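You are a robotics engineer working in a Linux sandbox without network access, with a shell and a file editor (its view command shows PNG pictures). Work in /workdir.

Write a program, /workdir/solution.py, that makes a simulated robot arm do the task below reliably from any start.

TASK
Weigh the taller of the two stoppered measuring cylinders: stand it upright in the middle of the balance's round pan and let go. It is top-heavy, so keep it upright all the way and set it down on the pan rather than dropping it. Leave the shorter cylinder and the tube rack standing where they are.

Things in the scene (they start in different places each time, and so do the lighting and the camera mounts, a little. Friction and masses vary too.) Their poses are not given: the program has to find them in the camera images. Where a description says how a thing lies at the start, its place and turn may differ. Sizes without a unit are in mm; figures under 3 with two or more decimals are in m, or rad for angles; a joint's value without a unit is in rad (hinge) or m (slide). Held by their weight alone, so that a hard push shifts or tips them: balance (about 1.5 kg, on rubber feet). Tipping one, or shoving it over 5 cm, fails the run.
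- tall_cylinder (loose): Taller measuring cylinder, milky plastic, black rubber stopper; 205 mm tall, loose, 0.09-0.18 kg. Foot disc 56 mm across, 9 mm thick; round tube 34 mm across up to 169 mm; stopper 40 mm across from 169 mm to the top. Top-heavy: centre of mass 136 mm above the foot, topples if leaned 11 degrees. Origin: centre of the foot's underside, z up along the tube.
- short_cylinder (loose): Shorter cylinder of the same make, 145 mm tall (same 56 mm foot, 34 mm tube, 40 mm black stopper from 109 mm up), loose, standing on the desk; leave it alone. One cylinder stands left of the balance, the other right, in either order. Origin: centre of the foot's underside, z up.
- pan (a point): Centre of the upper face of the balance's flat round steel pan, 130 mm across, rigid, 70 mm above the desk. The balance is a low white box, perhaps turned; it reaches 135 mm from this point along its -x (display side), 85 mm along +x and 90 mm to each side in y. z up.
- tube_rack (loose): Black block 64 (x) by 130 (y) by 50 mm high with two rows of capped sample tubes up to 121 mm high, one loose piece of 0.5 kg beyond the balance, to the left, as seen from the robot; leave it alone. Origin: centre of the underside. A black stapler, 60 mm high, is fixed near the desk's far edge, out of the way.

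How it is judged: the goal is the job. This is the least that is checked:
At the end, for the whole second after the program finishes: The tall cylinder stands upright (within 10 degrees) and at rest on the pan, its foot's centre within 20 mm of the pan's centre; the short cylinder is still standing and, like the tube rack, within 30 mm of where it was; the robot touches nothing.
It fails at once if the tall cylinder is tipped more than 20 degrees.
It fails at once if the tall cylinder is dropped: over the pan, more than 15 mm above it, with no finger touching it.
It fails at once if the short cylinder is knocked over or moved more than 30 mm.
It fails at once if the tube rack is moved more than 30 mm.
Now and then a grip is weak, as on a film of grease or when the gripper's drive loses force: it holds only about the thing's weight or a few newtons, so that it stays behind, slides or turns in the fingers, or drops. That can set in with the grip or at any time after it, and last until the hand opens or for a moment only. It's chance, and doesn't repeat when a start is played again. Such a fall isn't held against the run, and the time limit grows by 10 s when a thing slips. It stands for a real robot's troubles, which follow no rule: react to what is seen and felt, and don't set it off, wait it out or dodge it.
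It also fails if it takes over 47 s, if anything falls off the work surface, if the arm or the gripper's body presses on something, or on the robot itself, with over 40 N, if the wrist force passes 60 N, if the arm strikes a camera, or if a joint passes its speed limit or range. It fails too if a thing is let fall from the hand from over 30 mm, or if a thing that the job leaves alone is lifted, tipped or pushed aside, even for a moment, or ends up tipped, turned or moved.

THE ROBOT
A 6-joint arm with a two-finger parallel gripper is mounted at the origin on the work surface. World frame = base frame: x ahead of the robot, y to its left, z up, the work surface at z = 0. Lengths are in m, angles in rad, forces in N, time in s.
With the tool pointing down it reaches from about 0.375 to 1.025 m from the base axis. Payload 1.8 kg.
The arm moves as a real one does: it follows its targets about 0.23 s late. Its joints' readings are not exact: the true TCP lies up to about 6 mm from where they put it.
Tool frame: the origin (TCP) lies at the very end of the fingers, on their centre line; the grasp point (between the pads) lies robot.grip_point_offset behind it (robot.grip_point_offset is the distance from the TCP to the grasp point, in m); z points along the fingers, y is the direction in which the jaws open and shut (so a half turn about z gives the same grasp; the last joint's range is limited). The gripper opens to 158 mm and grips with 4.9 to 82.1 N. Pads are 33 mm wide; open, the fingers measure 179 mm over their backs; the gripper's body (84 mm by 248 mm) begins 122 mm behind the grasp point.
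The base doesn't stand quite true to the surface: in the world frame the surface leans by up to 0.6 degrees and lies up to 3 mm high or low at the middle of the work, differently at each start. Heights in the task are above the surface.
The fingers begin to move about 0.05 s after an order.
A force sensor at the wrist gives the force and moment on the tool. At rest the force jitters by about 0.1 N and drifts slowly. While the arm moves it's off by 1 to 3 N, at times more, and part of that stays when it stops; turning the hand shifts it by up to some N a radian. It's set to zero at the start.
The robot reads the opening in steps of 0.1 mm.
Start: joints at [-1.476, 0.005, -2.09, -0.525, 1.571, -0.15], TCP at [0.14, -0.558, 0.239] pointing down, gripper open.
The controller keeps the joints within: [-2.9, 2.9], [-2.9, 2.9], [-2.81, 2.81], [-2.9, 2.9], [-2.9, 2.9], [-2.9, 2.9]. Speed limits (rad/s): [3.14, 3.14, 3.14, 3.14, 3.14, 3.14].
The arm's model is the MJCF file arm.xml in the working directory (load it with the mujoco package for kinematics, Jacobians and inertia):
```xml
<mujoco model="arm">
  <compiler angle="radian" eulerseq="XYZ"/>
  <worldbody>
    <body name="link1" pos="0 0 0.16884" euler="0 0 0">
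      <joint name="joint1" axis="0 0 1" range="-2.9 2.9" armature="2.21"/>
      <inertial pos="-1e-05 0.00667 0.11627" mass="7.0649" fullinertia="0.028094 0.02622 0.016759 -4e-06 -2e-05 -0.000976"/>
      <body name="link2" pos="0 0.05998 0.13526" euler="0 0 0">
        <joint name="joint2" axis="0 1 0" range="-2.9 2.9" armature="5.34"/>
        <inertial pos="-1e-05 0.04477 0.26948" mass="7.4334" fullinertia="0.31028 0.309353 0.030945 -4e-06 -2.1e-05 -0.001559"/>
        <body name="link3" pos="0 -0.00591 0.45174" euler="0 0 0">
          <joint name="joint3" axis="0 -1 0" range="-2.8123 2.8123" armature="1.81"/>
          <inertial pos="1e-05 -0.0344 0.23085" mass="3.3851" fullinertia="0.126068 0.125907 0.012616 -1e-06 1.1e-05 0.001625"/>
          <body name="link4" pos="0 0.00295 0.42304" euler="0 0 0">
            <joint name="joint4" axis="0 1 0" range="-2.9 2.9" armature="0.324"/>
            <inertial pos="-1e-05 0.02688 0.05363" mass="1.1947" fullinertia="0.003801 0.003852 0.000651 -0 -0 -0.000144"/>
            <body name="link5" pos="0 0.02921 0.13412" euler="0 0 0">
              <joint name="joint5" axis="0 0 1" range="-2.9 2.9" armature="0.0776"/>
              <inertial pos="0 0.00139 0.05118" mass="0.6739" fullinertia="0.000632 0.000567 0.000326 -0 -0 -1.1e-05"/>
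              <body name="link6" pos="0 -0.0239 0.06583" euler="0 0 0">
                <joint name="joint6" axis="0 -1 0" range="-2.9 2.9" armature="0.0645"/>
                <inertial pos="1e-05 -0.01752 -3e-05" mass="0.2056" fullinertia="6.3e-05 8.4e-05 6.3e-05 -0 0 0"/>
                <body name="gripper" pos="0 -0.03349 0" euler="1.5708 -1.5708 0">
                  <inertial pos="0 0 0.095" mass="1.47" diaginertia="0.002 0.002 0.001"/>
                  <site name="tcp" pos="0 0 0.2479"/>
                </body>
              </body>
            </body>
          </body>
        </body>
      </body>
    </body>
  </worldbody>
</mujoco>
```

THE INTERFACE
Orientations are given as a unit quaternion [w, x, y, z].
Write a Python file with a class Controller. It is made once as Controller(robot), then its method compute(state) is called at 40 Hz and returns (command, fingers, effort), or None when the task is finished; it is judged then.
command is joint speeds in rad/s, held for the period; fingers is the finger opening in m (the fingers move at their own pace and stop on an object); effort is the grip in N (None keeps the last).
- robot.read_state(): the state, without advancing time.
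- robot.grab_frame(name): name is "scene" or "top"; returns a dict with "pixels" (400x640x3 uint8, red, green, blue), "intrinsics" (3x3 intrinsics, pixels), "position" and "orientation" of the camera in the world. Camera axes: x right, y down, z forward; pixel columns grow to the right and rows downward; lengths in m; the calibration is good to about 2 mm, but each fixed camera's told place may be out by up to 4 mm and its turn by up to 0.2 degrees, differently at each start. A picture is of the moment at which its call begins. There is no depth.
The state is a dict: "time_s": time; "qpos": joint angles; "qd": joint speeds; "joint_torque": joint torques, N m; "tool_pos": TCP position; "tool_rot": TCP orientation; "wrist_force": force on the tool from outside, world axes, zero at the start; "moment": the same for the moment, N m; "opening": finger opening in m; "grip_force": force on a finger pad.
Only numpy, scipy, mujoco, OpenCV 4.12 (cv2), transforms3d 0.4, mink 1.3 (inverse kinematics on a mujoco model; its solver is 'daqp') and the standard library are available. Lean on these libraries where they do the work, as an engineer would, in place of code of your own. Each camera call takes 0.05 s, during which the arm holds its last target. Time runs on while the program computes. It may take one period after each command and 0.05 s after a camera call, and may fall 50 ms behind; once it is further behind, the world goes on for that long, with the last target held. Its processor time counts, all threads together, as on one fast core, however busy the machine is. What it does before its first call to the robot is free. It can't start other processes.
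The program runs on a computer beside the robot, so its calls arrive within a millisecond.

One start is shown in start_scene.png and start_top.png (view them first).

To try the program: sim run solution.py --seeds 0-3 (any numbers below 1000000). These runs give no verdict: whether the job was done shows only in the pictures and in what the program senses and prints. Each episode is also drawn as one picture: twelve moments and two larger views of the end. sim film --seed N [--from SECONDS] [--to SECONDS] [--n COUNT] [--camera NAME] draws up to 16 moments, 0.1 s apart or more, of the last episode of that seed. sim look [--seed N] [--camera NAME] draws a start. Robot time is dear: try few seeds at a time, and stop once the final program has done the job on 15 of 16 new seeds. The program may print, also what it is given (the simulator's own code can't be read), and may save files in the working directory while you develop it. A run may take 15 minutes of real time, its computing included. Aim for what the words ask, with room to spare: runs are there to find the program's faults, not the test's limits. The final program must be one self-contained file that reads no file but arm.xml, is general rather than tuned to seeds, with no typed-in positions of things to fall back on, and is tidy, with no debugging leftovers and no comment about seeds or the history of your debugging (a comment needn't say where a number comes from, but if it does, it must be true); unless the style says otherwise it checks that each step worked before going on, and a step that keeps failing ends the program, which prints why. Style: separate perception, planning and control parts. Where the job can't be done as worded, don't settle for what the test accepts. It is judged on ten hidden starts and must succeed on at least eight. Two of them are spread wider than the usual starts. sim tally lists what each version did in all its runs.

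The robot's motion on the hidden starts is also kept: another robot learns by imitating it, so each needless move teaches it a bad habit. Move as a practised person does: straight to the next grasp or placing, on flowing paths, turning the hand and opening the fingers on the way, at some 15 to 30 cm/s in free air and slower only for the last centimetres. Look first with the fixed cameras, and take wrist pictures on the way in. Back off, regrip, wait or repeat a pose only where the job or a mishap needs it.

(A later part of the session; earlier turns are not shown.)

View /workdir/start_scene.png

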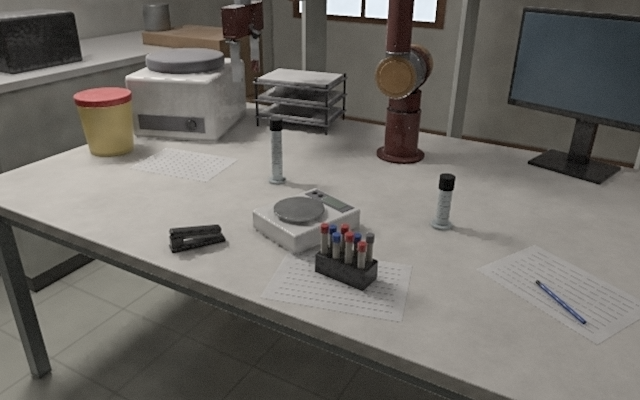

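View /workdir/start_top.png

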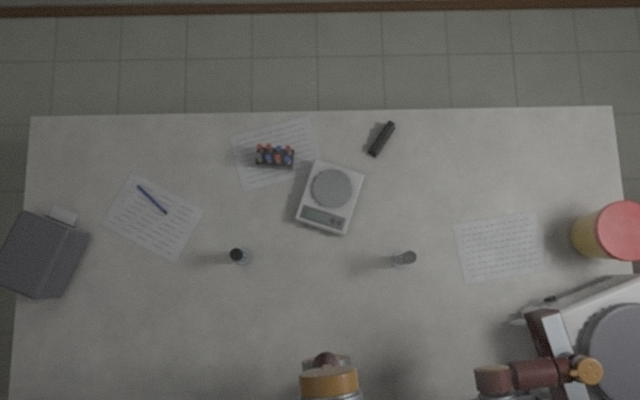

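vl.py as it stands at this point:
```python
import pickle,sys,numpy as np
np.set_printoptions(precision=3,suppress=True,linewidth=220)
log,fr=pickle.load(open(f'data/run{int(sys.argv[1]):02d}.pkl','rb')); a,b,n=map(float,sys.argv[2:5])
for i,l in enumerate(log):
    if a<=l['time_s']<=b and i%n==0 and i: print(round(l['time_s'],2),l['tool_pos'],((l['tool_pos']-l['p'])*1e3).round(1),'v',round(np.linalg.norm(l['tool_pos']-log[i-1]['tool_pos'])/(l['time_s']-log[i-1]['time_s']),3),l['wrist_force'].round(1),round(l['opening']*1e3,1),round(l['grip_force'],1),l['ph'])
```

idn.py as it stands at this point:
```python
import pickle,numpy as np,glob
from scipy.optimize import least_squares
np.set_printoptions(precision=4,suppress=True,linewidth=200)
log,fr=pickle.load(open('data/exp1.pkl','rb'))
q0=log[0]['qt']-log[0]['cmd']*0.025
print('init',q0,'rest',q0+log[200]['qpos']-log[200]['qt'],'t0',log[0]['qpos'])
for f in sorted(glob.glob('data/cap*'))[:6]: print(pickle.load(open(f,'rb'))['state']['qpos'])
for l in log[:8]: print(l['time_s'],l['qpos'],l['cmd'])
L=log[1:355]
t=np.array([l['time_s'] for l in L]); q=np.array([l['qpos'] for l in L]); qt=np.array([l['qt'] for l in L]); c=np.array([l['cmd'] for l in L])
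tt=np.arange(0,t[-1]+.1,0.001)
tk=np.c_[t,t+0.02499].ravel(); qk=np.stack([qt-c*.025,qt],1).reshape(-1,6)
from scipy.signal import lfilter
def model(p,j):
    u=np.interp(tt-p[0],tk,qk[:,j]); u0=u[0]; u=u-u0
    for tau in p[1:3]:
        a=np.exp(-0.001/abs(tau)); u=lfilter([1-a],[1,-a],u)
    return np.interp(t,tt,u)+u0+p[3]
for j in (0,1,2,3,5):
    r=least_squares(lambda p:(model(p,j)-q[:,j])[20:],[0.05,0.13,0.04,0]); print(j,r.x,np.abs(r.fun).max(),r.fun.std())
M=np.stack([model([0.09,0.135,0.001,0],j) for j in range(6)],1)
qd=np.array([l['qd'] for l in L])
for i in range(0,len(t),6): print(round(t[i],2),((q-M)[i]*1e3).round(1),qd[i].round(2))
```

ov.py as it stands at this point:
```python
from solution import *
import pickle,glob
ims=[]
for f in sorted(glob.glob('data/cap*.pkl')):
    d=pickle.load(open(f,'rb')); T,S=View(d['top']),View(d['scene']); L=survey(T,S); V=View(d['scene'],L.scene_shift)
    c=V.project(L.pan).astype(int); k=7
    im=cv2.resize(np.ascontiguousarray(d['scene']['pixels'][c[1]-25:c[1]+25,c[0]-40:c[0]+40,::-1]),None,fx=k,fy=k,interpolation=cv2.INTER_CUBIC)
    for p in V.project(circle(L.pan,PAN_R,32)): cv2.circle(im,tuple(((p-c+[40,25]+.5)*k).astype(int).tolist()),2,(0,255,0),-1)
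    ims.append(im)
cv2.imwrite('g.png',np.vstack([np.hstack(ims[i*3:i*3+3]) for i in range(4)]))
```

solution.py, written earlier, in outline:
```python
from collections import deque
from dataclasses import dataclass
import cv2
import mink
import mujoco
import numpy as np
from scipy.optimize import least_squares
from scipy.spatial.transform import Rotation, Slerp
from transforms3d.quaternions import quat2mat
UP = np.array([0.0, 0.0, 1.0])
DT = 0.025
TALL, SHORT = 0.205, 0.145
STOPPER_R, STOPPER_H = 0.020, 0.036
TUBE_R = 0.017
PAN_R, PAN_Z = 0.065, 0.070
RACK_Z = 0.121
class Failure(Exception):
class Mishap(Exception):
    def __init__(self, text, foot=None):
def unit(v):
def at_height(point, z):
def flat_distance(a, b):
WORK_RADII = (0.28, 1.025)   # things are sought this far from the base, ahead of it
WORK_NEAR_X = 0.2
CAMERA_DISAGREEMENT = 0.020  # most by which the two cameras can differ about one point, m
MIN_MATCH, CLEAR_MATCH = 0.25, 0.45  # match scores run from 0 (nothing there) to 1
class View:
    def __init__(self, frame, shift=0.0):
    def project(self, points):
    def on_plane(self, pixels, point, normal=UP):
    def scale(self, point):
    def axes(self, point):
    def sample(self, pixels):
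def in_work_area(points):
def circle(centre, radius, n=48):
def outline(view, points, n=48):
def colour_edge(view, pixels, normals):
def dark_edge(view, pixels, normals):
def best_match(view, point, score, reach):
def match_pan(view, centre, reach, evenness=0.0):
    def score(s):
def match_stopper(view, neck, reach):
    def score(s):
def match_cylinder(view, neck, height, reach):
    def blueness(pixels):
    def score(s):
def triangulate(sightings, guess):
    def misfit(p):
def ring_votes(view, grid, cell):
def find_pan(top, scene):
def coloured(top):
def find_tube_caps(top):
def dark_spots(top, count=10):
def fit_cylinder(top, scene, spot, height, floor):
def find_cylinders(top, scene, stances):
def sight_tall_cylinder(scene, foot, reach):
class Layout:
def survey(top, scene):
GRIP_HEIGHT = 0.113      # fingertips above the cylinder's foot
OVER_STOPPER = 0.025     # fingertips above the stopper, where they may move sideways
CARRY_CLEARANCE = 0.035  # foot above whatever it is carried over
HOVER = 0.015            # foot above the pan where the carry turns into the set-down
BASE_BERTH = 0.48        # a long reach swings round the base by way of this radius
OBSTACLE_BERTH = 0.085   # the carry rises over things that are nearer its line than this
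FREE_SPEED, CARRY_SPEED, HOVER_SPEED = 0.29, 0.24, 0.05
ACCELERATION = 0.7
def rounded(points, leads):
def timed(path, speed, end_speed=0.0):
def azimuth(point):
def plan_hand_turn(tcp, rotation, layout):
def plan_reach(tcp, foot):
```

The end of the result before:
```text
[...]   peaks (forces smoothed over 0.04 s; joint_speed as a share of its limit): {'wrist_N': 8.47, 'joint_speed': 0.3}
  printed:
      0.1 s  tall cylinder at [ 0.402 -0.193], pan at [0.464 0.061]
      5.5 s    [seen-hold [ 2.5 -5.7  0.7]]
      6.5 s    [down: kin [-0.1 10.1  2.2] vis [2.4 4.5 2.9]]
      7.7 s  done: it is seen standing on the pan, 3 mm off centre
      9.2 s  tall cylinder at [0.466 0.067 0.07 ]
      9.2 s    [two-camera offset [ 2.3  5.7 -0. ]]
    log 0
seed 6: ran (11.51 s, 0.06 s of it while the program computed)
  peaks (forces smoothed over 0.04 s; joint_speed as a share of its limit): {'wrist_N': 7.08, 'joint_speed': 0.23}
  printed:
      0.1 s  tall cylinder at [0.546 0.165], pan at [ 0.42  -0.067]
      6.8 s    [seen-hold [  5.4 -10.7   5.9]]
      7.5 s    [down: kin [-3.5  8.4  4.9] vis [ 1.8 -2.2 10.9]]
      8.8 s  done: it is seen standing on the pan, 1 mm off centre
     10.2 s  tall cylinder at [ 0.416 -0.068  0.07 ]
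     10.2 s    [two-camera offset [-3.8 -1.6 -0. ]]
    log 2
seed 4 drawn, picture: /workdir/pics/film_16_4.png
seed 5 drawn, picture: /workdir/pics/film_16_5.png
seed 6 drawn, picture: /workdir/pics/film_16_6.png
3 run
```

```bash
cd /workdir; python vl.py 0 0 7.8 4; echo; python vl.py 2 3.6 8.2 3; cat > vf.py <<'E'
from solution import *
import pickle,sys
rows=[]
for k in sys.argv[1:]:
    log,fr=pickle.load(open(f'data/run{int(k):02d}.pkl','rb')); ims=[]
    for cam,st,f,sh in fr[2:]:
        if cam!='scene': continue
        V=View(f,sh); ref=st['tool_pos']
        c=V.project(ref).astype(int)
        im=np.pad(f['pixels'],((200,200),(200,200),(0,0)))[c[1]+160:c[1]+310,c[0]+160:c[0]+240,::-1]
        ims.append(cv2.resize(im,None,fx=4,fy=4,interpolation=cv2.INTER_CUBIC))
    rows+=ims[:int(__import__('os').environ.get('N',2))]
rows+=[rows[0]*0]*(-len(rows)%6)
cv2.imwrite('g.png',np.vstack([np.hstack(rows[i:i+6]) for i in range(0,len(rows),6)]))
E
python vf.py 0 1 2
```

View /workdir/g.png

```text
0.25 [ 0.14  -0.556  0.237] [-3.2 -4.4 -0.6] v 0.002 [-0.  -0.6 -0.1] 151.4 0.0 transfer/follow
0.35 [ 0.14  -0.556  0.238] [-10.3 -14.1  -1.2] v 0.016 [-0.2 -0.1 -0.5] 125.4 0.0 transfer/follow
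0.45 [ 0.142 -0.555  0.241] [-19.4 -28.7   0.1] v 0.063 [-1.2 -1.5  1. ] 96.2 0.0 transfer/follow
0.55 [ 0.148 -0.547  0.243] [-27.8 -41.3  -1.8] v 0.136 [-1.2 -1.2  0. ] 86.3 0.0 transfer/follow
0.65 [ 0.159 -0.533  0.244] [-33.8 -50.6  -3.9] v 0.203 [-0.5 -0.4 -0. ] 85.1 0.0 transfer/follow
0.75 [ 0.173 -0.514  0.246] [-36.4 -54.7  -5. ] v 0.255 [-0.7 -0.2 -0.5] 85.0 0.0 transfer/follow
0.85 [ 0.189 -0.492  0.249] [-37.3 -56.   -5.5] v 0.28 [ 0.7 -0.7 -0.9] 85.0 0.0 transfer/follow
0.95 [ 0.206 -0.469  0.252] [-37.5 -56.   -5.7] v 0.29 [-0.5  0.4  0.9] 85.0 0.0 transfer/follow
1.05 [ 0.222 -0.445  0.255] [-37.5 -55.5  -5.9] v 0.292 [-2.4 -0.3  0.4] 85.0 0.0 transfer/follow
1.15 [ 0.239 -0.421  0.259] [-37.5 -54.9  -6.2] v 0.292 [-1.1 -0.5  2.1] 85.0 0.0 transfer/follow
1.25 [ 0.256 -0.398  0.262] [-37.5 -54.4  -6.4] v 0.291 [-2.  -0.5  0.8] 85.0 0.0 transfer/follow
1.35 [ 0.272 -0.374  0.265] [-37.6 -54.   -6.7] v 0.29 [-1.4 -0.9 -1. ] 85.0 0.0 transfer/follow
1.45 [ 0.289 -0.35   0.268] [-37.7 -53.7  -6.9] v 0.289 [ 0.3 -1.6 -0.5] 85.0 0.0 transfer/follow
1.55 [ 0.306 -0.327  0.271] [-37.8 -53.5  -7. ] v 0.288 [-0.4 -0.8 -0.6] 85.0 0.0 transfer/follow
1.65 [ 0.322 -0.304  0.274] [-37.9 -53.3  -7.1] v 0.288 [-0.4 -0.1 -0.5] 85.0 0.0 transfer/follow
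1.75 [ 0.339 -0.28   0.277] [-35.9 -49.7  -5.5] v 0.289 [-1.3 -2.4  2.2] 85.0 0.0 transfer/follow
1.85 [ 0.354 -0.256  0.278] [-32.2 -41.3  -1.1] v 0.273 [ 0.3 -1.6 -0.9] 85.0 0.0 transfer/follow
1.95 [ 0.367 -0.235  0.278] [-26.6 -31.7   7.8] v 0.233 [-0.4 -1.6  0.4] 85.0 0.0 transfer/follow
2.05 [ 0.379 -0.218  0.277] [-20.4 -21.5  21.5] v 0.196 [ 0.6 -0.6  1. ] 85.0 0.0 transfer/follow
2.15 [ 0.39  -0.207  0.275] [-11.3 -14.1  37.9] v 0.154 [-0.4 -1.1  2.9] 85.0 0.0 transfer/follow
2.25 [ 0.397 -0.199  0.263] [-4.4 -5.8 51.3] v 0.174 [-1.3 -1.6  1.1] 85.0 0.0 transfer/follow
2.35 [ 0.401 -0.194  0.245] [-0.3 -1.2 62.1] v 0.204 [-1.4 -1.3  1.2] 85.0 0.0 transfer/follow
2.45 [ 0.404 -0.193  0.221] [ 1.8  0.3 65.6] v 0.258 [-0.8 -2.7  1.4] 85.0 0.0 transfer/follow
2.55 [ 0.404 -0.192  0.193] [ 2.2  0.8 58.8] v 0.281 [-0.3 -2.2 -0. ] 85.0 0.0 transfer/follow
2.65 [ 0.403 -0.192  0.166] [ 1.6  1.2 45.5] v 0.259 [-0.8 -2.2  0.4] 85.0 0.0 transfer/follow
2.75 [ 0.403 -0.191  0.144] [ 0.9  1.7 29.3] v 0.206 [-0.8 -2.  -1.2] 85.0 0.0 transfer/follow
2.85 [ 0.402 -0.191  0.127] [ 0.2  2.2 14.1] v 0.14 [-0.6 -1.9 -1.2] 85.0 0.0 transfer/grip/settle
2.95 [ 0.402 -0.191  0.117] [-0.   2.4  4.4] v 0.072 [-0.2 -1.9 -0.8] 85.0 0.0 transfer/grip
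3.05 [ 0.402 -0.191  0.113] [0.6 2.  0.1] v 0.033 [-0.6 -2.1 -0.5] 78.2 0.0 transfer/grip
3.15 [ 0.402 -0.191  0.111] [ 0.6  2.  -2.4] v 0.021 [-0.9 -2.1 -0.1] 68.6 0.0 transfer/grip
3.25 [ 0.402 -0.191  0.109] [ 0.   1.8 -3.7] v 0.014 [-0.8 -2.   0.1] 58.6 0.0 transfer/grip
3.35 [ 0.401 -0.192  0.109] [-0.6  0.9 -4. ] v 0.011 [-0.7 -2.   0. ] 48.6 0.0 transfer/grip
3.45 [ 0.401 -0.193  0.109] [-0.9  0.2 -4. ] v 0.009 [-0.8 -2.1 -0.1] 38.6 0.0 transfer/grip
3.55 [ 0.4   -0.193  0.109] [-1.3 -0.4 -5.4] v 0.003 [-0.6 -2.4 -0.6] 33.7 20.0 transfer/carry
3.65 [ 0.4   -0.194  0.109] [ -1.4  -0.6 -11.9] v 0.002 [-0.3 -1.7 -1.3] 33.7 20.0 transfer/carry
3.75 [ 0.398 -0.192  0.109] [ -3.6   0.5 -25.2] v 0.039 [-0.4 -2.5 -1.8] 33.7 20.0 transfer/carry
3.85 [ 0.396 -0.191  0.115] [ -5.4   1.9 -40.7] v 0.089 [-1.4 -2.4 -3.8] 33.7 20.0 transfer/carry
3.95 [ 0.398 -0.192  0.128] [ -3.7   0.5 -47.8] v 0.155 [-1.  -1.9 -1.7] 33.7 20.0 transfer/carry
4.05 [ 0.399 -0.193  0.146] [ -3.4  -4.1 -44.4] v 0.197 [ 0.2 -2.2 -0.9] 33.7 20.0 transfer/carry
4.15 [ 0.401 -0.194  0.166] [ -4.4 -15.  -35.6] v 0.192 [-0.9 -2.4 -0.8] 33.7 20.0 transfer/carry
4.25 [ 0.401 -0.192  0.183] [ -7.6 -30.  -26.6] v 0.165 [-0.3 -2.2 -0. ] 33.7 20.0 transfer/carry
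4.35 [ 0.403 -0.184  0.196] [-11.1 -44.3 -17. ] v 0.164 [-0.4 -2.9  0.2] 33.7 20.0 transfer/carry
4.45 [ 0.407 -0.169  0.206] [-12.8 -52.4  -7.8] v 0.195 [-0.5 -1.7  0.3] 33.7 20.0 transfer/carry
4.55 [ 0.412 -0.149  0.212] [-13.5 -55.8  -2.3] v 0.221 [-1.7 -3.  -0.4] 33.7 20.0 transfer/carry
4.65 [ 0.417 -0.126  0.214] [-13.8 -56.5  -0.1] v 0.237 [ 0.1 -1.3 -1.6] 33.7 20.0 transfer/carry
4.75 [ 0.423 -0.103  0.215] [-13.8 -56.3   0.6] v 0.243 [-0.9 -0.6 -0.7] 33.7 20.0 transfer/carry
4.85 [ 0.428 -0.079  0.215] [-13.9 -55.7   1.1] v 0.243 [-2.2 -1.1 -2.1] 33.7 20.0 transfer/carry
4.95 [ 0.434 -0.055  0.217] [-13.5 -55.1   2.7] v 0.245 [-1.2 -1.  -1. ] 33.7 20.0 transfer/carry
5.05 [ 0.439 -0.031  0.216] [-14.7 -54.3   3. ] v 0.246 [-1.2 -0.8 -1.7] 33.7 20.0 transfer/carry
5.15 [ 0.444 -0.008  0.214] [-14.8 -51.1   5.4] v 0.241 [ 0.4 -1.1 -0.5] 33.7 20.0 transfer/carry
5.25 [0.45  0.015 0.213] [-11.5 -40.9  10.5] v 0.235 [-0.5 -1.  -0.3] 33.7 20.0 transfer/carry
5.35 [0.455 0.035 0.21 ] [ -7.4 -25.   14.6] v 0.194 [-0.2 -0.1 -1.4] 33.7 20.0 transfer/carry
5.5 [0.46  0.055 0.202] [-0.9 -8.3 11.7] v 0.115 [-0.8 -0.8 -1.9] 33.7 20.0 transfer/set_down/set_down
5.6 [0.464 0.062 0.199] [ 4.  -3.1 12.7] v 0.078 [ 0.2 -1.7 -1.7] 33.7 20.0 transfer/set_down/set_down
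5.7 [0.467 0.067 0.196] [ 6.6  0.9 12.1] v 0.056 [ 0.4 -2.2 -0.4] 33.7 20.0 transfer/set_down/set_down
5.8 [0.464 0.069 0.19 ] [4.4 3.4 7.2] v 0.07 [-0.9 -2.1 -1.1] 33.7 20.0 transfer/set_down/set_down
5.9 [0.463 0.07  0.186] [2.6 4.3 4.3] v 0.033 [-0.8 -1.9 -1.3] 33.7 20.0 transfer/set_down/set_down
6.0 [0.462 0.07  0.184] [1.9 4.3 3.3] v 0.021 [-0.5 -2.2 -1. ] 33.7 20.0 transfer/set_down/set_down
6.1 [0.461 0.07  0.182] [1.2 4.3 2.7] v 0.018 [-0.9 -1.8 -1.1] 33.7 20.0 transfer/set_down/set_down
6.2 [0.462 0.071 0.181] [1.6 4.4 3.3] v 0.009 [-1.8 -2.1  2.9] 33.7 20.0 transfer/set_down/set_down
6.3 [0.462 0.071 0.181] [ 2.4  4.5 -0.1] v 0.006 [-3.3 -2.3  8.4] 33.7 20.0 transfer/set_down/set_down/pause
6.4 [0.462 0.071 0.181] [ 2.4  4.5 -0.1] v 0.001 [-3.3 -2.   7.8] 33.7 20.0 transfer/set_down/set_down/pause
6.5 [0.462 0.071 0.181] [ 2.4  4.5 -0.1] v 0.001 [-3.2 -1.9  8. ] 33.7 20.0 transfer/release
6.6 [0.461 0.07  0.179] [ 0.7  4.3 -1.8] v 0.017 [-1.5 -2.3 -1.9] 40.5 0.0 transfer/release
6.7 [0.462 0.07  0.181] [ 2.   4.1 -0.6] v 0.006 [ 0.3 -2.4  1.4] 50.1 0.0 transfer/release
6.8 [0.46  0.071 0.179] [-0.1  4.4 -4.2] v 0.018 [-1.3 -1.7 -0.8] 60.1 0.0 withdraw_and_check/follow
6.9 [0.459 0.069 0.179] [ -0.7   3.2 -12.6] v 0.016 [-0.5 -1.9 -0.4] 79.0 0.0 withdraw_and_check/follow
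7.0 [0.457 0.068 0.18 ] [ -3.4   2.1 -27.2] v 0.041 [-0.6 -2.1 -1.4] 84.3 0.0 withdraw_and_check/follow
7.1 [0.456 0.067 0.188] [ -3.7   1.2 -42.3] v 0.12 [-1.2 -2.3 -1.6] 84.9 0.0 withdraw_and_check/follow
7.2 [0.458 0.067 0.203] [ -1.7   0.5 -53.9] v 0.167 [-1.4 -1.2 -0.4] 85.0 0.0 withdraw_and_check/follow
7.3 [0.459 0.066 0.223] [ -0.9   0.1 -54.8] v 0.224 [-1.  -2.2 -0.5] 85.0 0.0 withdraw_and_check/follow
7.4 [0.461 0.066 0.248] [  0.8  -0.1 -44.5] v 0.244 [-0.2 -3.8  1. ] 85.0 0.0 withdraw_and_check/follow
7.5 [0.462 0.066 0.27 ] [  1.5  -0.1 -29.1] v 0.202 [ 0.7 -2.2  1. ] 85.0 0.0 withdraw_and_check/follow
7.6 [0.461 0.066 0.286] [  1.4  -0.2 -13.9] v 0.141 [-0.7 -2.1  0.7] 85.0 0.0 withdraw_and_check/settle
7.75 [0.46  0.066 0.298] [ 0.5 -0.2 -2.9] v 0.046 [-0.6 -1.7  0.4] 85.0 0.0 follow

3.61 [0.547 0.162 0.25 ] [ 1.1 -3.3 45.6] v 0.14 [-2.5 -1.3  1.4] 85.0 0.0 transfer/follow
3.68 [0.55  0.166 0.24 ] [ 4.2  0.8 56.8] v 0.168 [-3.  -0.4  1.5] 85.0 0.0 transfer/follow
3.76 [0.551 0.167 0.225] [ 4.7  2.5 62.7] v 0.221 [-2.6 -2.1  1.1] 85.0 0.0 transfer/follow
3.83 [0.551 0.168 0.207] [ 4.7  3.1 62.2] v 0.252 [-3.4 -1.7  0.5] 85.0 0.0 transfer/follow
3.91 [0.55  0.168 0.187] [ 4.2  3.  55.9] v 0.273 [-3.  -0.7 -0.4] 85.0 0.0 transfer/follow
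3.98 [0.549 0.168 0.167] [ 2.9  2.8 45.8] v 0.26 [-3.1 -1.1 -1. ] 85.0 0.0 transfer/follow
4.06 [0.548 0.167 0.149] [ 1.7  2.6 34. ] v 0.223 [-3.4 -1.5 -0.6] 85.0 0.0 transfer/follow
4.13 [0.547 0.167 0.135] [ 0.7  2.3 21.6] v 0.177 [-2.9 -1.5 -1.3] 85.0 0.0 transfer/follow
4.21 [0.546 0.167 0.124] [-0.2  2.2 10.9] v 0.125 [-3.4 -1.3 -0.7] 85.0 0.0 transfer/grip
4.28 [0.546 0.167 0.117] [-0.5  2.   4.2] v 0.073 [-2.8 -0.8 -1. ] 85.0 0.0 transfer/grip
4.36 [0.546 0.167 0.113] [-0.3  1.8  0.5] v 0.041 [-2.6 -0.8 -0.1] 80.4 0.0 transfer/grip
4.43 [0.546 0.167 0.111] [-0.4  1.7 -1.7] v 0.024 [-2.9 -1.3 -0. ] 73.5 0.0 transfer/grip
4.51 [0.545 0.166 0.11 ] [-0.6  1.6 -2.9] v 0.012 [-3.1 -1.6  0. ] 66.1 0.0 transfer/grip
4.58 [0.545 0.166 0.11 ] [-0.7  0.9 -3.3] v 0.015 [-2.9 -1.7  0.4] 58.6 0.0 transfer/grip
4.66 [0.546 0.165 0.11 ] [-0.6 -0.  -3.5] v 0.011 [-3.3 -1.5  0. ] 51.1 0.0 transfer/grip
4.73 [0.546 0.164 0.11 ] [-0.4 -0.6 -3.5] v 0.005 [-3.3 -0.7  0. ] 43.7 0.0 transfer/grip
4.81 [0.546 0.163 0.109] [-0.2 -1.4 -3.5] v 0.01 [-3.  -1.5  0. ] 36.2 0.1 transfer/grip
4.88 [0.546 0.163 0.109] [-0.  -2.  -4.8] v 0.003 [-3.  -1.1  0.1] 33.6 20.0 transfer/carry
4.96 [0.546 0.163 0.11 ] [ 0.  -2.1 -8.9] v 0.001 [-3.  -1.  -0.3] 33.6 20.0 transfer/carry
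5.03 [0.546 0.163 0.11 ] [ -0.2  -2.3 -17.3] v 0.009 [-2.1 -1.1 -0.5] 33.6 20.0 transfer/carry
5.11 [0.543 0.162 0.11 ] [ -2.7  -2.8 -28.8] v 0.045 [-2.2 -2.  -2.6] 33.6 20.0 transfer/carry
5.18 [0.541 0.162 0.114] [ -5.1  -3.  -41.1] v 0.076 [-4.3 -2.  -3.5] 33.6 20.0 transfer/carry
5.26 [0.542 0.162 0.124] [ -4.1  -3.  -47.7] v 0.157 [-3.2 -1.3 -3.1] 33.6 20.0 transfer/carry
5.33 [0.544 0.162 0.137] [ -1.6  -1.6 -46.7] v 0.189 [-3.  -1.  -2.4] 33.6 20.0 transfer/carry
5.41 [0.545 0.162 0.152] [  1.7   2.4 -41.8] v 0.201 [-2.  -1.5 -1.4] 33.6 20.0 transfer/carry
5.48 [0.546 0.163 0.167] [  6.2   9.6 -35.1] v 0.193 [-1.5 -2.  -0.1] 33.6 20.0 transfer/carry
5.56 [0.545 0.162 0.18 ] [ 11.3  19.6 -28.3] v 0.169 [-2.2 -1.2  0.5] 33.6 20.0 transfer/carry
5.63 [0.543 0.158 0.191] [ 16.9  30.1 -21.5] v 0.157 [-1.6 -0.   0. ] 33.6 20.0 transfer/carry
5.71 [0.539 0.151 0.2  ] [ 21.5  38.9 -13.9] v 0.169 [-3.6 -0.2 -1.6] 33.6 20.0 transfer/carry
5.78 [0.537 0.14  0.21 ] [27.5 44.3 -4.1] v 0.207 [-3.  -1.1  1.1] 33.6 20.0 transfer/carry
5.86 [0.531 0.128 0.216] [30.1 47.3  1.8] v 0.209 [-2.7 -0.5  0.3] 33.6 20.0 transfer/carry
5.93 [0.522 0.113 0.218] [29.7 48.3  3.3] v 0.236 [-3.  -0.7 -0.3] 33.6 20.0 transfer/carry
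6.01 [0.513 0.098 0.218] [29.2 48.6  3.9] v 0.238 [-3.  -1.  -0.8] 33.6 20.0 transfer/carry
6.08 [0.504 0.082 0.218] [28.8 48.5  3.9] v 0.243 [-3.5 -2.   1.3] 33.6 20.0 transfer/carry
6.16 [0.495 0.066 0.218] [28.2 48.3  3.5] v 0.244 [-3.1 -1.3 -1.3] 33.6 20.0 transfer/carry
6.23 [0.486 0.05  0.217] [27.6 48.1  3. ] v 0.244 [-3.6 -0.9  0.4] 33.6 20.0 transfer/carry
6.31 [0.477 0.034 0.217] [27.2 47.9  2.6] v 0.241 [-3.2 -1.6 -1. ] 33.6 20.0 transfer/carry
6.38 [0.468 0.018 0.217] [26.9 47.9  2.9] v 0.24 [-3.2 -0.8 -0.4] 33.6 20.0 transfer/carry
6.46 [0.459 0.003 0.216] [26.4 47.3  4.5] v 0.239 [-2.8 -1.6 -1.4] 33.6 20.0 transfer/carry
6.53 [ 0.451 -0.013  0.216] [24.4 43.7  7.4] v 0.238 [-3.4 -1.7 -1. ] 33.6 20.0 transfer/carry
6.61 [ 0.443 -0.028  0.214] [20.4 36.2 11.1] v 0.23 [-3.4 -2.8 -1.3] 33.6 20.0 transfer/carry
6.68 [ 0.435 -0.042  0.212] [14.5 25.9 14.3] v 0.206 [-2.5 -2.2 -0.4] 33.6 20.0 transfer/carry
6.76 [ 0.427 -0.053  0.208] [ 8.  13.4 14.3] v 0.179 [-3.1 -2.3 -1.3] 33.6 20.0 transfer/set_down/set_down
6.88 [ 0.42  -0.063  0.199] [ 2.8 -1.3  9.7] v 0.083 [-3.2 -2.7 -1.9] 33.6 20.0 transfer/set_down/set_down
6.96 [ 0.419 -0.066  0.197] [ 2.9 -5.6 10.3] v 0.028 [-2.7 -2.1  0. ] 33.6 20.0 transfer/set_down/set_down
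7.03 [ 0.417 -0.065  0.194] [ 2.3 -6.1  9.3] v 0.052 [-3.4 -1.2 -0.4] 33.6 20.0 transfer/set_down/set_down
7.11 [ 0.416 -0.064  0.19 ] [ 0.7 -5.8  6.3] v 0.062 [-3.6 -1.4 -0.6] 33.6 20.0 transfer/set_down/set_down
7.18 [ 0.414 -0.064  0.187] [-0.4 -5.4  3.7] v 0.045 [-2.6 -1.8 -1.3] 33.7 11.8 transfer/set_down/set_down
7.26 [ 0.414 -0.062  0.184] [-0.7 -4.1  2.3] v 0.031 [-2.9 -1.3 -1. ] 33.8 9.1 transfer/set_down/set_down
7.33 [ 0.415 -0.062  0.184] [ 0.6 -3.6 -0.1] v 0.017 [-4.  -1.7  6.4] 33.6 20.0 transfer/set_down/set_down/pause
7.41 [ 0.416 -0.061  0.184] [ 1.6 -2.9 -0. ] v 0.013 [-3.5 -2.3  7.8] 33.6 20.0 transfer/set_down/set_down/pause
7.48 [ 0.416 -0.061  0.184] [ 1.7 -2.4  0. ] v 0.007 [-3.3 -3.3  6.4] 33.6 20.0 transfer/set_down/set_down/pause
7.56 [ 0.416 -0.06   0.184] [ 1.8 -2.1  0. ] v 0.003 [-3.2 -3.3  5.8] 33.6 20.0 transfer/release
7.63 [ 0.416 -0.059  0.183] [ 1.1 -0.5 -1.1] v 0.051 [-1.6 -0.9  0.4] 36.2 0.1 transfer/release
7.71 [ 0.414 -0.058  0.182] [-0.4 -0.1 -2.5] v 0.006 [-3.6 -1.4 -0.6] 42.7 0.0 transfer/release
7.78 [ 0.415 -0.058  0.182] [ 0.2  0.2 -2. ] v 0.007 [-2.5 -1.2  0.5] 49.9 0.0 transfer/release
7.86 [ 0.415 -0.057  0.182] [-0.2  0.7 -3.1] v 0.013 [-2.8 -0.8 -0.5] 57.4 0.0 withdraw_and_check/follow
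7.93 [ 0.415 -0.058  0.182] [-0.1  0.6 -5.7] v 0.007 [-2.6 -1.8  0.6] 66.1 0.0 withdraw_and_check/follow
8.01 [ 0.413 -0.057  0.181] [ -1.3   1.  -13.4] v 0.034 [-2.4 -1.8 -0. ] 80.1 0.0 withdraw_and_check/follow
8.08 [ 0.411 -0.056  0.181] [ -4.    1.8 -24.9] v 0.036 [-3.5 -1.9 -1.5] 84.0 0.0 withdraw_and_check/follow
8.16 [ 0.41  -0.056  0.185] [ -4.4   2.  -35.7] v 0.08 [-3.4 -1.1 -1.3] 84.8 0.0 withdraw_and_check/follow
```

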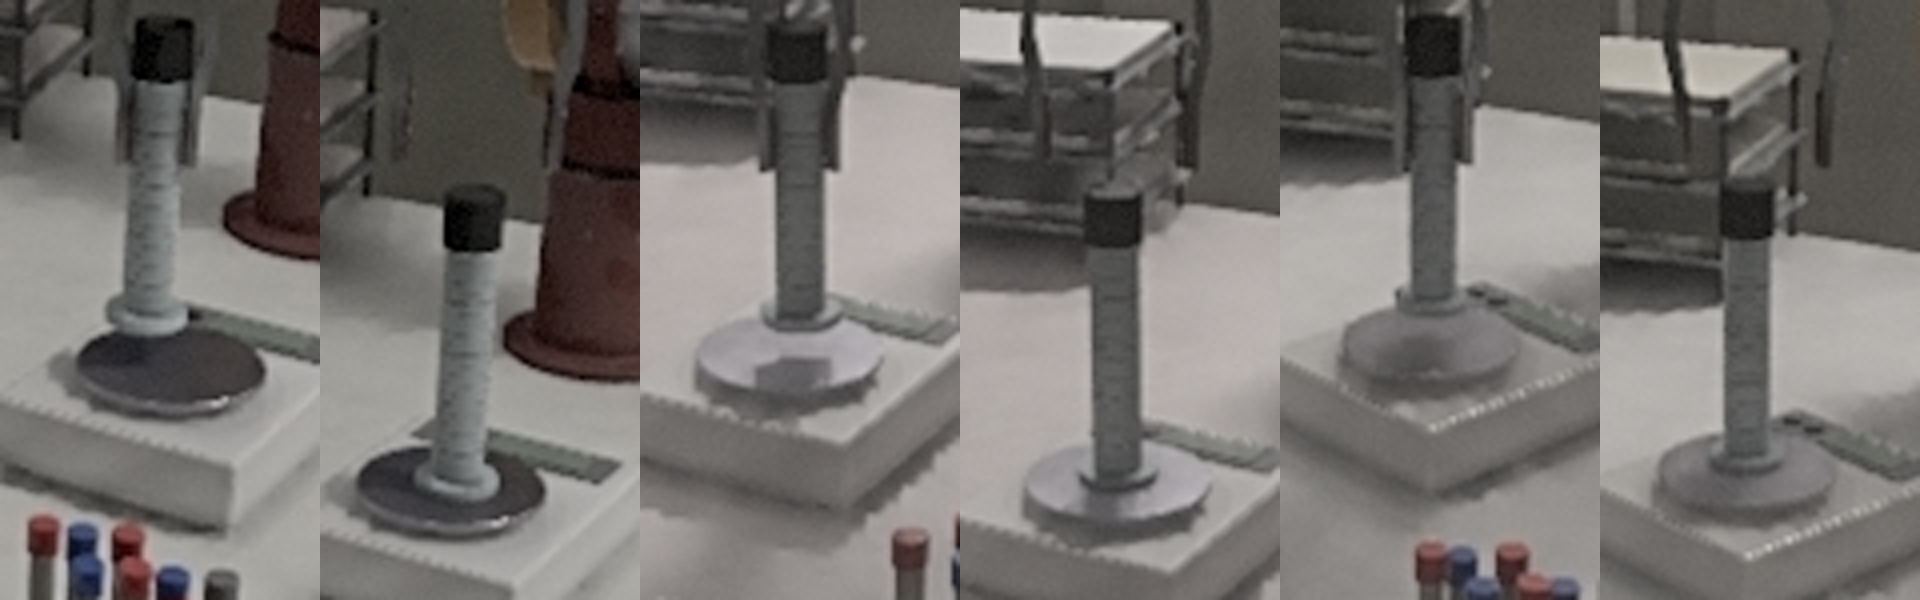

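```bash
cd /workdir; cat > idn.py <<'E'
import pickle,numpy as np,glob
from scipy.optimize import least_squares
from scipy.signal import lfilter
np.set_printoptions(precision=4,suppress=True,linewidth=200)
for k in range(3):
    log,fr=pickle.load(open(f'data/run{k:02d}.pkl','rb'))
    t=np.array([l['time_s'] for l in log]); q=np.array([l['qpos'] for l in log]); c=np.array([l['cmd'] for l in log])
    t[0]=t[1]-0.025
    qt=np.cumsum(c,0)*.025+np.array([-1.4755,0.0055,-2.0905,-0.525,1.5708,-0.1505])
    tt=np.arange(0,t[-1]+.1,0.001); tk=np.c_[t,t+0.0249].ravel(); qk=np.stack([qt-c*.025,qt],1).reshape(-1,6)
    def model(p,j):
        u=np.interp(tt-p[0],tk,qk[:,j]); u0=u[0]; u=u-u0
        a=np.exp(-0.001/abs(p[1])); u=lfilter([1-a],[1,-a],u)
        return np.interp(t,tt,u)+u0+p[2]
    for j in (0,5):
        r=least_squares(lambda p:(model(p,j)-q[:,j])[20:],[0.08,0.14,0]); print(k,j,r.x,np.abs(r.fun).max())
    if k==0:
        M=np.stack([model([0.088,0.138,0],j) for j in range(6)],1)
        for i in range(0,len(t),8): print(round(t[i],2),((q-M)[i]*1e3).round(1),log[i]['qd'].round(2))
E
python idn.py; cat > ov.py <<'E'
from solution import *
import pickle,glob
ims=[]
D=[pickle.load(open(f,'rb')) for f in sorted(glob.glob('data/cap*.pkl'))]
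LK=pickle.load(open('data/looks.pkl','rb')); D+=[LK[i] for i in (35,81,90,60,68,71,36,54,58,42,44,70)]
for d in D:
    T,S=View(d['top']),View(d['scene']); L=survey(T,S); g=L.pan
    px,_=find_pan.top_pixel if hasattr(find_pan,'top_pixel') else match_pan(T,L.pan,0.012); g=T.on_plane(px,g)
    c=T.project(g).astype(int); k=5
    im=cv2.resize(np.ascontiguousarray(d['top']['pixels'][c[1]-30:c[1]+30,c[0]-30:c[0]+30,::-1]),None,fx=k,fy=k,interpolation=cv2.INTER_CUBIC)
    im=np.clip((im-im.mean())*2.5+128,0,255).astype(np.uint8)
    for p in T.project(circle(g,PAN_R,24)): cv2.circle(im,tuple(((p-c+30.5)*k).astype(int).tolist()),2,(0,255,0),-1)
    ims.append(im)
cv2.imwrite('g.png',np.vstack([np.hstack(ims[i*6:i*6+6]) for i in range(4)]))
E
python ov.py
```

View /workdir/g.png

```text
0 0 [ 0.0966  0.1306 -0.0004] 0.007485047725601102
0 5 [ 0.0806  0.1414 -0.    ] 0.003058750096529117
0.15 [ 0.1  0.  -0.   6.7  0.1 -0. ] [-0.  0.  0. -0. -0. -0.]
0.35 [-1.3  0.   1.3  6.6  0.   0.5] [-0.   -0.04 -0.    0.   -0.    0.  ]
0.55 [-2.4 -0.8  4.   1.3 -0.4 -1.3] [ 0.17 -0.21 -0.2   0.01 -0.   -0.24]
0.75 [-0.1 -2.2  0.8 -3.7 -0.3 -2.2] [ 0.34 -0.38 -0.26  0.13 -0.   -0.43]
0.95 [ 1.  -3.9  0.3 -3.6 -0.1 -2.9] [ 0.43 -0.4  -0.24  0.17  0.   -0.61]
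1.15 [ 1.7 -5.2  0.1 -3.5  0.  -3.1] [ 0.5  -0.36 -0.18  0.19 -0.   -0.72]
1.35 [ 2.  -5.9  0.1 -3.5  0.1 -2.9] [ 0.55 -0.29 -0.1   0.18  0.   -0.74]
1.55 [ 2.2 -6.3  0.2 -3.6  0.2 -2.4] [ 0.6  -0.2  -0.04  0.16  0.   -0.65]
1.75 [ 2.3 -6.5 -0.7 -4.2  0.3 -1.6] [ 0.64 -0.09 -0.    0.11  0.   -0.48]
1.95 [ 2.1 -6.8 -6.7 -4.2  0.9 -1.6] [ 0.52  0.    0.01 -0.   -0.   -0.34]
2.15 [  2.3 -12.6   1.1   2.    0.8  -0.5] [ 0.32  0.15 -0.12 -0.33  0.01 -0.19]
2.35 [  2.2 -12.    1.    1.4   1.1  -0.3] [ 0.09  0.32 -0.34 -0.68 -0.   -0.04]
2.55 [  1.7 -11.1   1.1   2.5   1.   -0.3] [ 0.    0.55 -0.41 -0.94 -0.    0.  ]
2.75 [ 1.9 -9.4  0.9  4.9  1.  -1.3] [-0.    0.5  -0.26 -0.74 -0.    0.  ]
2.95 [ 3.4 -8.1  1.4  5.4  1.2 -2.7] [-0.    0.2  -0.08 -0.29 -0.    0.  ]
3.15 [ 5.1 -4.7  1.6  1.1  1.3 -1.6] [ 0.    0.05 -0.02 -0.06  0.    0.01]
3.35 [ 3.4 -1.8  0.9  0.1  0.6 -0.7] [-0.02 -0.   -0.    0.   -0.    0.  ]
3.55 [ 0.9  1.5 -0.  -2.9  0.5 -0.3] [-0.01 -0.   -0.01 -0.01  0.01  0.  ]
3.75 [-0.3  3.8 -3.3 -2.  -0.3 -0. ] [ 0.   -0.13 -0.    0.2   0.02 -0.  ]
3.95 [-1.2  1.6 -4.5  1.2 -0.6  0.3] [-0.   -0.42  0.19  0.59 -0.   -0.  ]
4.15 [-3.6 -0.  -4.6 -2.  -1.   0.6] [ 0.   -0.43  0.25  0.63  0.    0.05]
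4.35 [-7.5 -1.5 -4.6 -1.9 -2.4  2.1] [ 0.26 -0.29  0.14  0.42  0.    0.26]
4.55 [-8.2 -1.9 -5.  -2.2 -2.4  1.9] [ 0.49 -0.13  0.03  0.16  0.    0.47]
4.75 [-7.6 -1.6 -5.9 -1.6 -2.8  2. ] [ 0.56 -0.    0.01  0.02 -0.    0.54]
4.95 [-7.  -6.7 -5.8  0.5 -3.1  2.2] [ 0.56  0.07  0.06 -0.    0.    0.56]
5.15 [-6.8 -6.9 -6.4  6.8 -3.7  2.3] [ 0.55  0.17  0.08 -0.09  0.    0.55]
5.35 [-7.3 -6.7 -5.8  5.8 -2.6  0.6] [ 0.4   0.23  0.04 -0.2   0.01  0.39]
5.6 [-4.7 -3.1  0.7  3.8 -1.9  0.5] [ 0.13  0.13  0.   -0.2   0.02  0.11]
5.8 [-1.5 -0.4  1.9  1.4 -0.8  0.4] [ 0.04  0.07 -0.09 -0.11 -0.    0.03]
6.0 [-0.1  0.1  0.6 -0.1 -0.5  0.2] [-0.    0.02 -0.04 -0.06 -0.01 -0.  ]
6.2 [ 2.  -0.4  1.2 -1.3  0.3  0.4] [ 0.    0.01 -0.01 -0.05  0.   -0.  ]
6.4 [ 2.6 -0.2  2.1 -3.1  0.8  0.2] [-0.  0.  0. -0.  0. -0.]
6.6 [ 2.6  2.4 -0.8 -4.5  0.1  0.6] [ 0.   -0.01 -0.01 -0.01  0.03 -0.  ]
6.8 [ 4.3  3.8 -0.8 -3.6  0.9  1.1] [-0.02 -0.    0.    0.04  0.    0.  ]
7.0 [ 2.1  2.  -4.4  0.8  1.   1.4] [-0.02 -0.11  0.03  0.21 -0.   -0.02]
7.2 [ 0.7  0.1 -2.8  2.3  1.6  1. ] [-0.01 -0.29  0.27  0.55 -0.02 -0.  ]
7.4 [ 0.6 -0.9 -2.8 -0.2  1.4  1. ] [-0.   -0.3   0.4   0.66 -0.   -0.  ]
7.6 [ 0.5 -2.6 -2.  -1.5  1.4  1. ] [ 0.   -0.14  0.24  0.37 -0.    0.  ]
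7.85 [ 0.2 -1.2 -1.4  1.2  0.6  0.4] [-0.   -0.01  0.05  0.09 -0.   -0.  ]
8.05 [-0.4  0.1 -0.8  1.9  0.9 -1.3] [-0.1  -0.07  0.12  0.16  0.   -0.11]
8.25 [-1.3 -0.9  0.7  0.2  0.9 -3.2] [-0.4  -0.12  0.04  0.15 -0.   -0.39]
8.45 [-1.5 -1.2  2.8  0.7 -0.1 -2.7] [-0.6  -0.07  0.    0.05 -0.   -0.59]
8.65 [-2.5 -1.7  5.3  0.5 -0.5 -2.8] [-0.65  0.   -0.    0.    0.   -0.64]
8.85 [-2.9 -7.3  1.   5.9 -1.6 -1.5] [-0.51  0.09  0.01  0.01  0.   -0.5 ]
9.05 [-3.3 -6.9  0.2  8.9 -2.3 -0.7] [-0.23  0.08  0.04 -0.07 -0.   -0.24]
1 0 [0.0996 0.1227 0.0008] 0.00582254094140941
1 5 [0.0825 0.1415 0.0004] 0.003882448143614936
2 0 [0.098  0.1247 0.0008] 0.005996942066939792
2 5 [ 0.0833  0.1421 -0.0001] 0.004103515558042559
```

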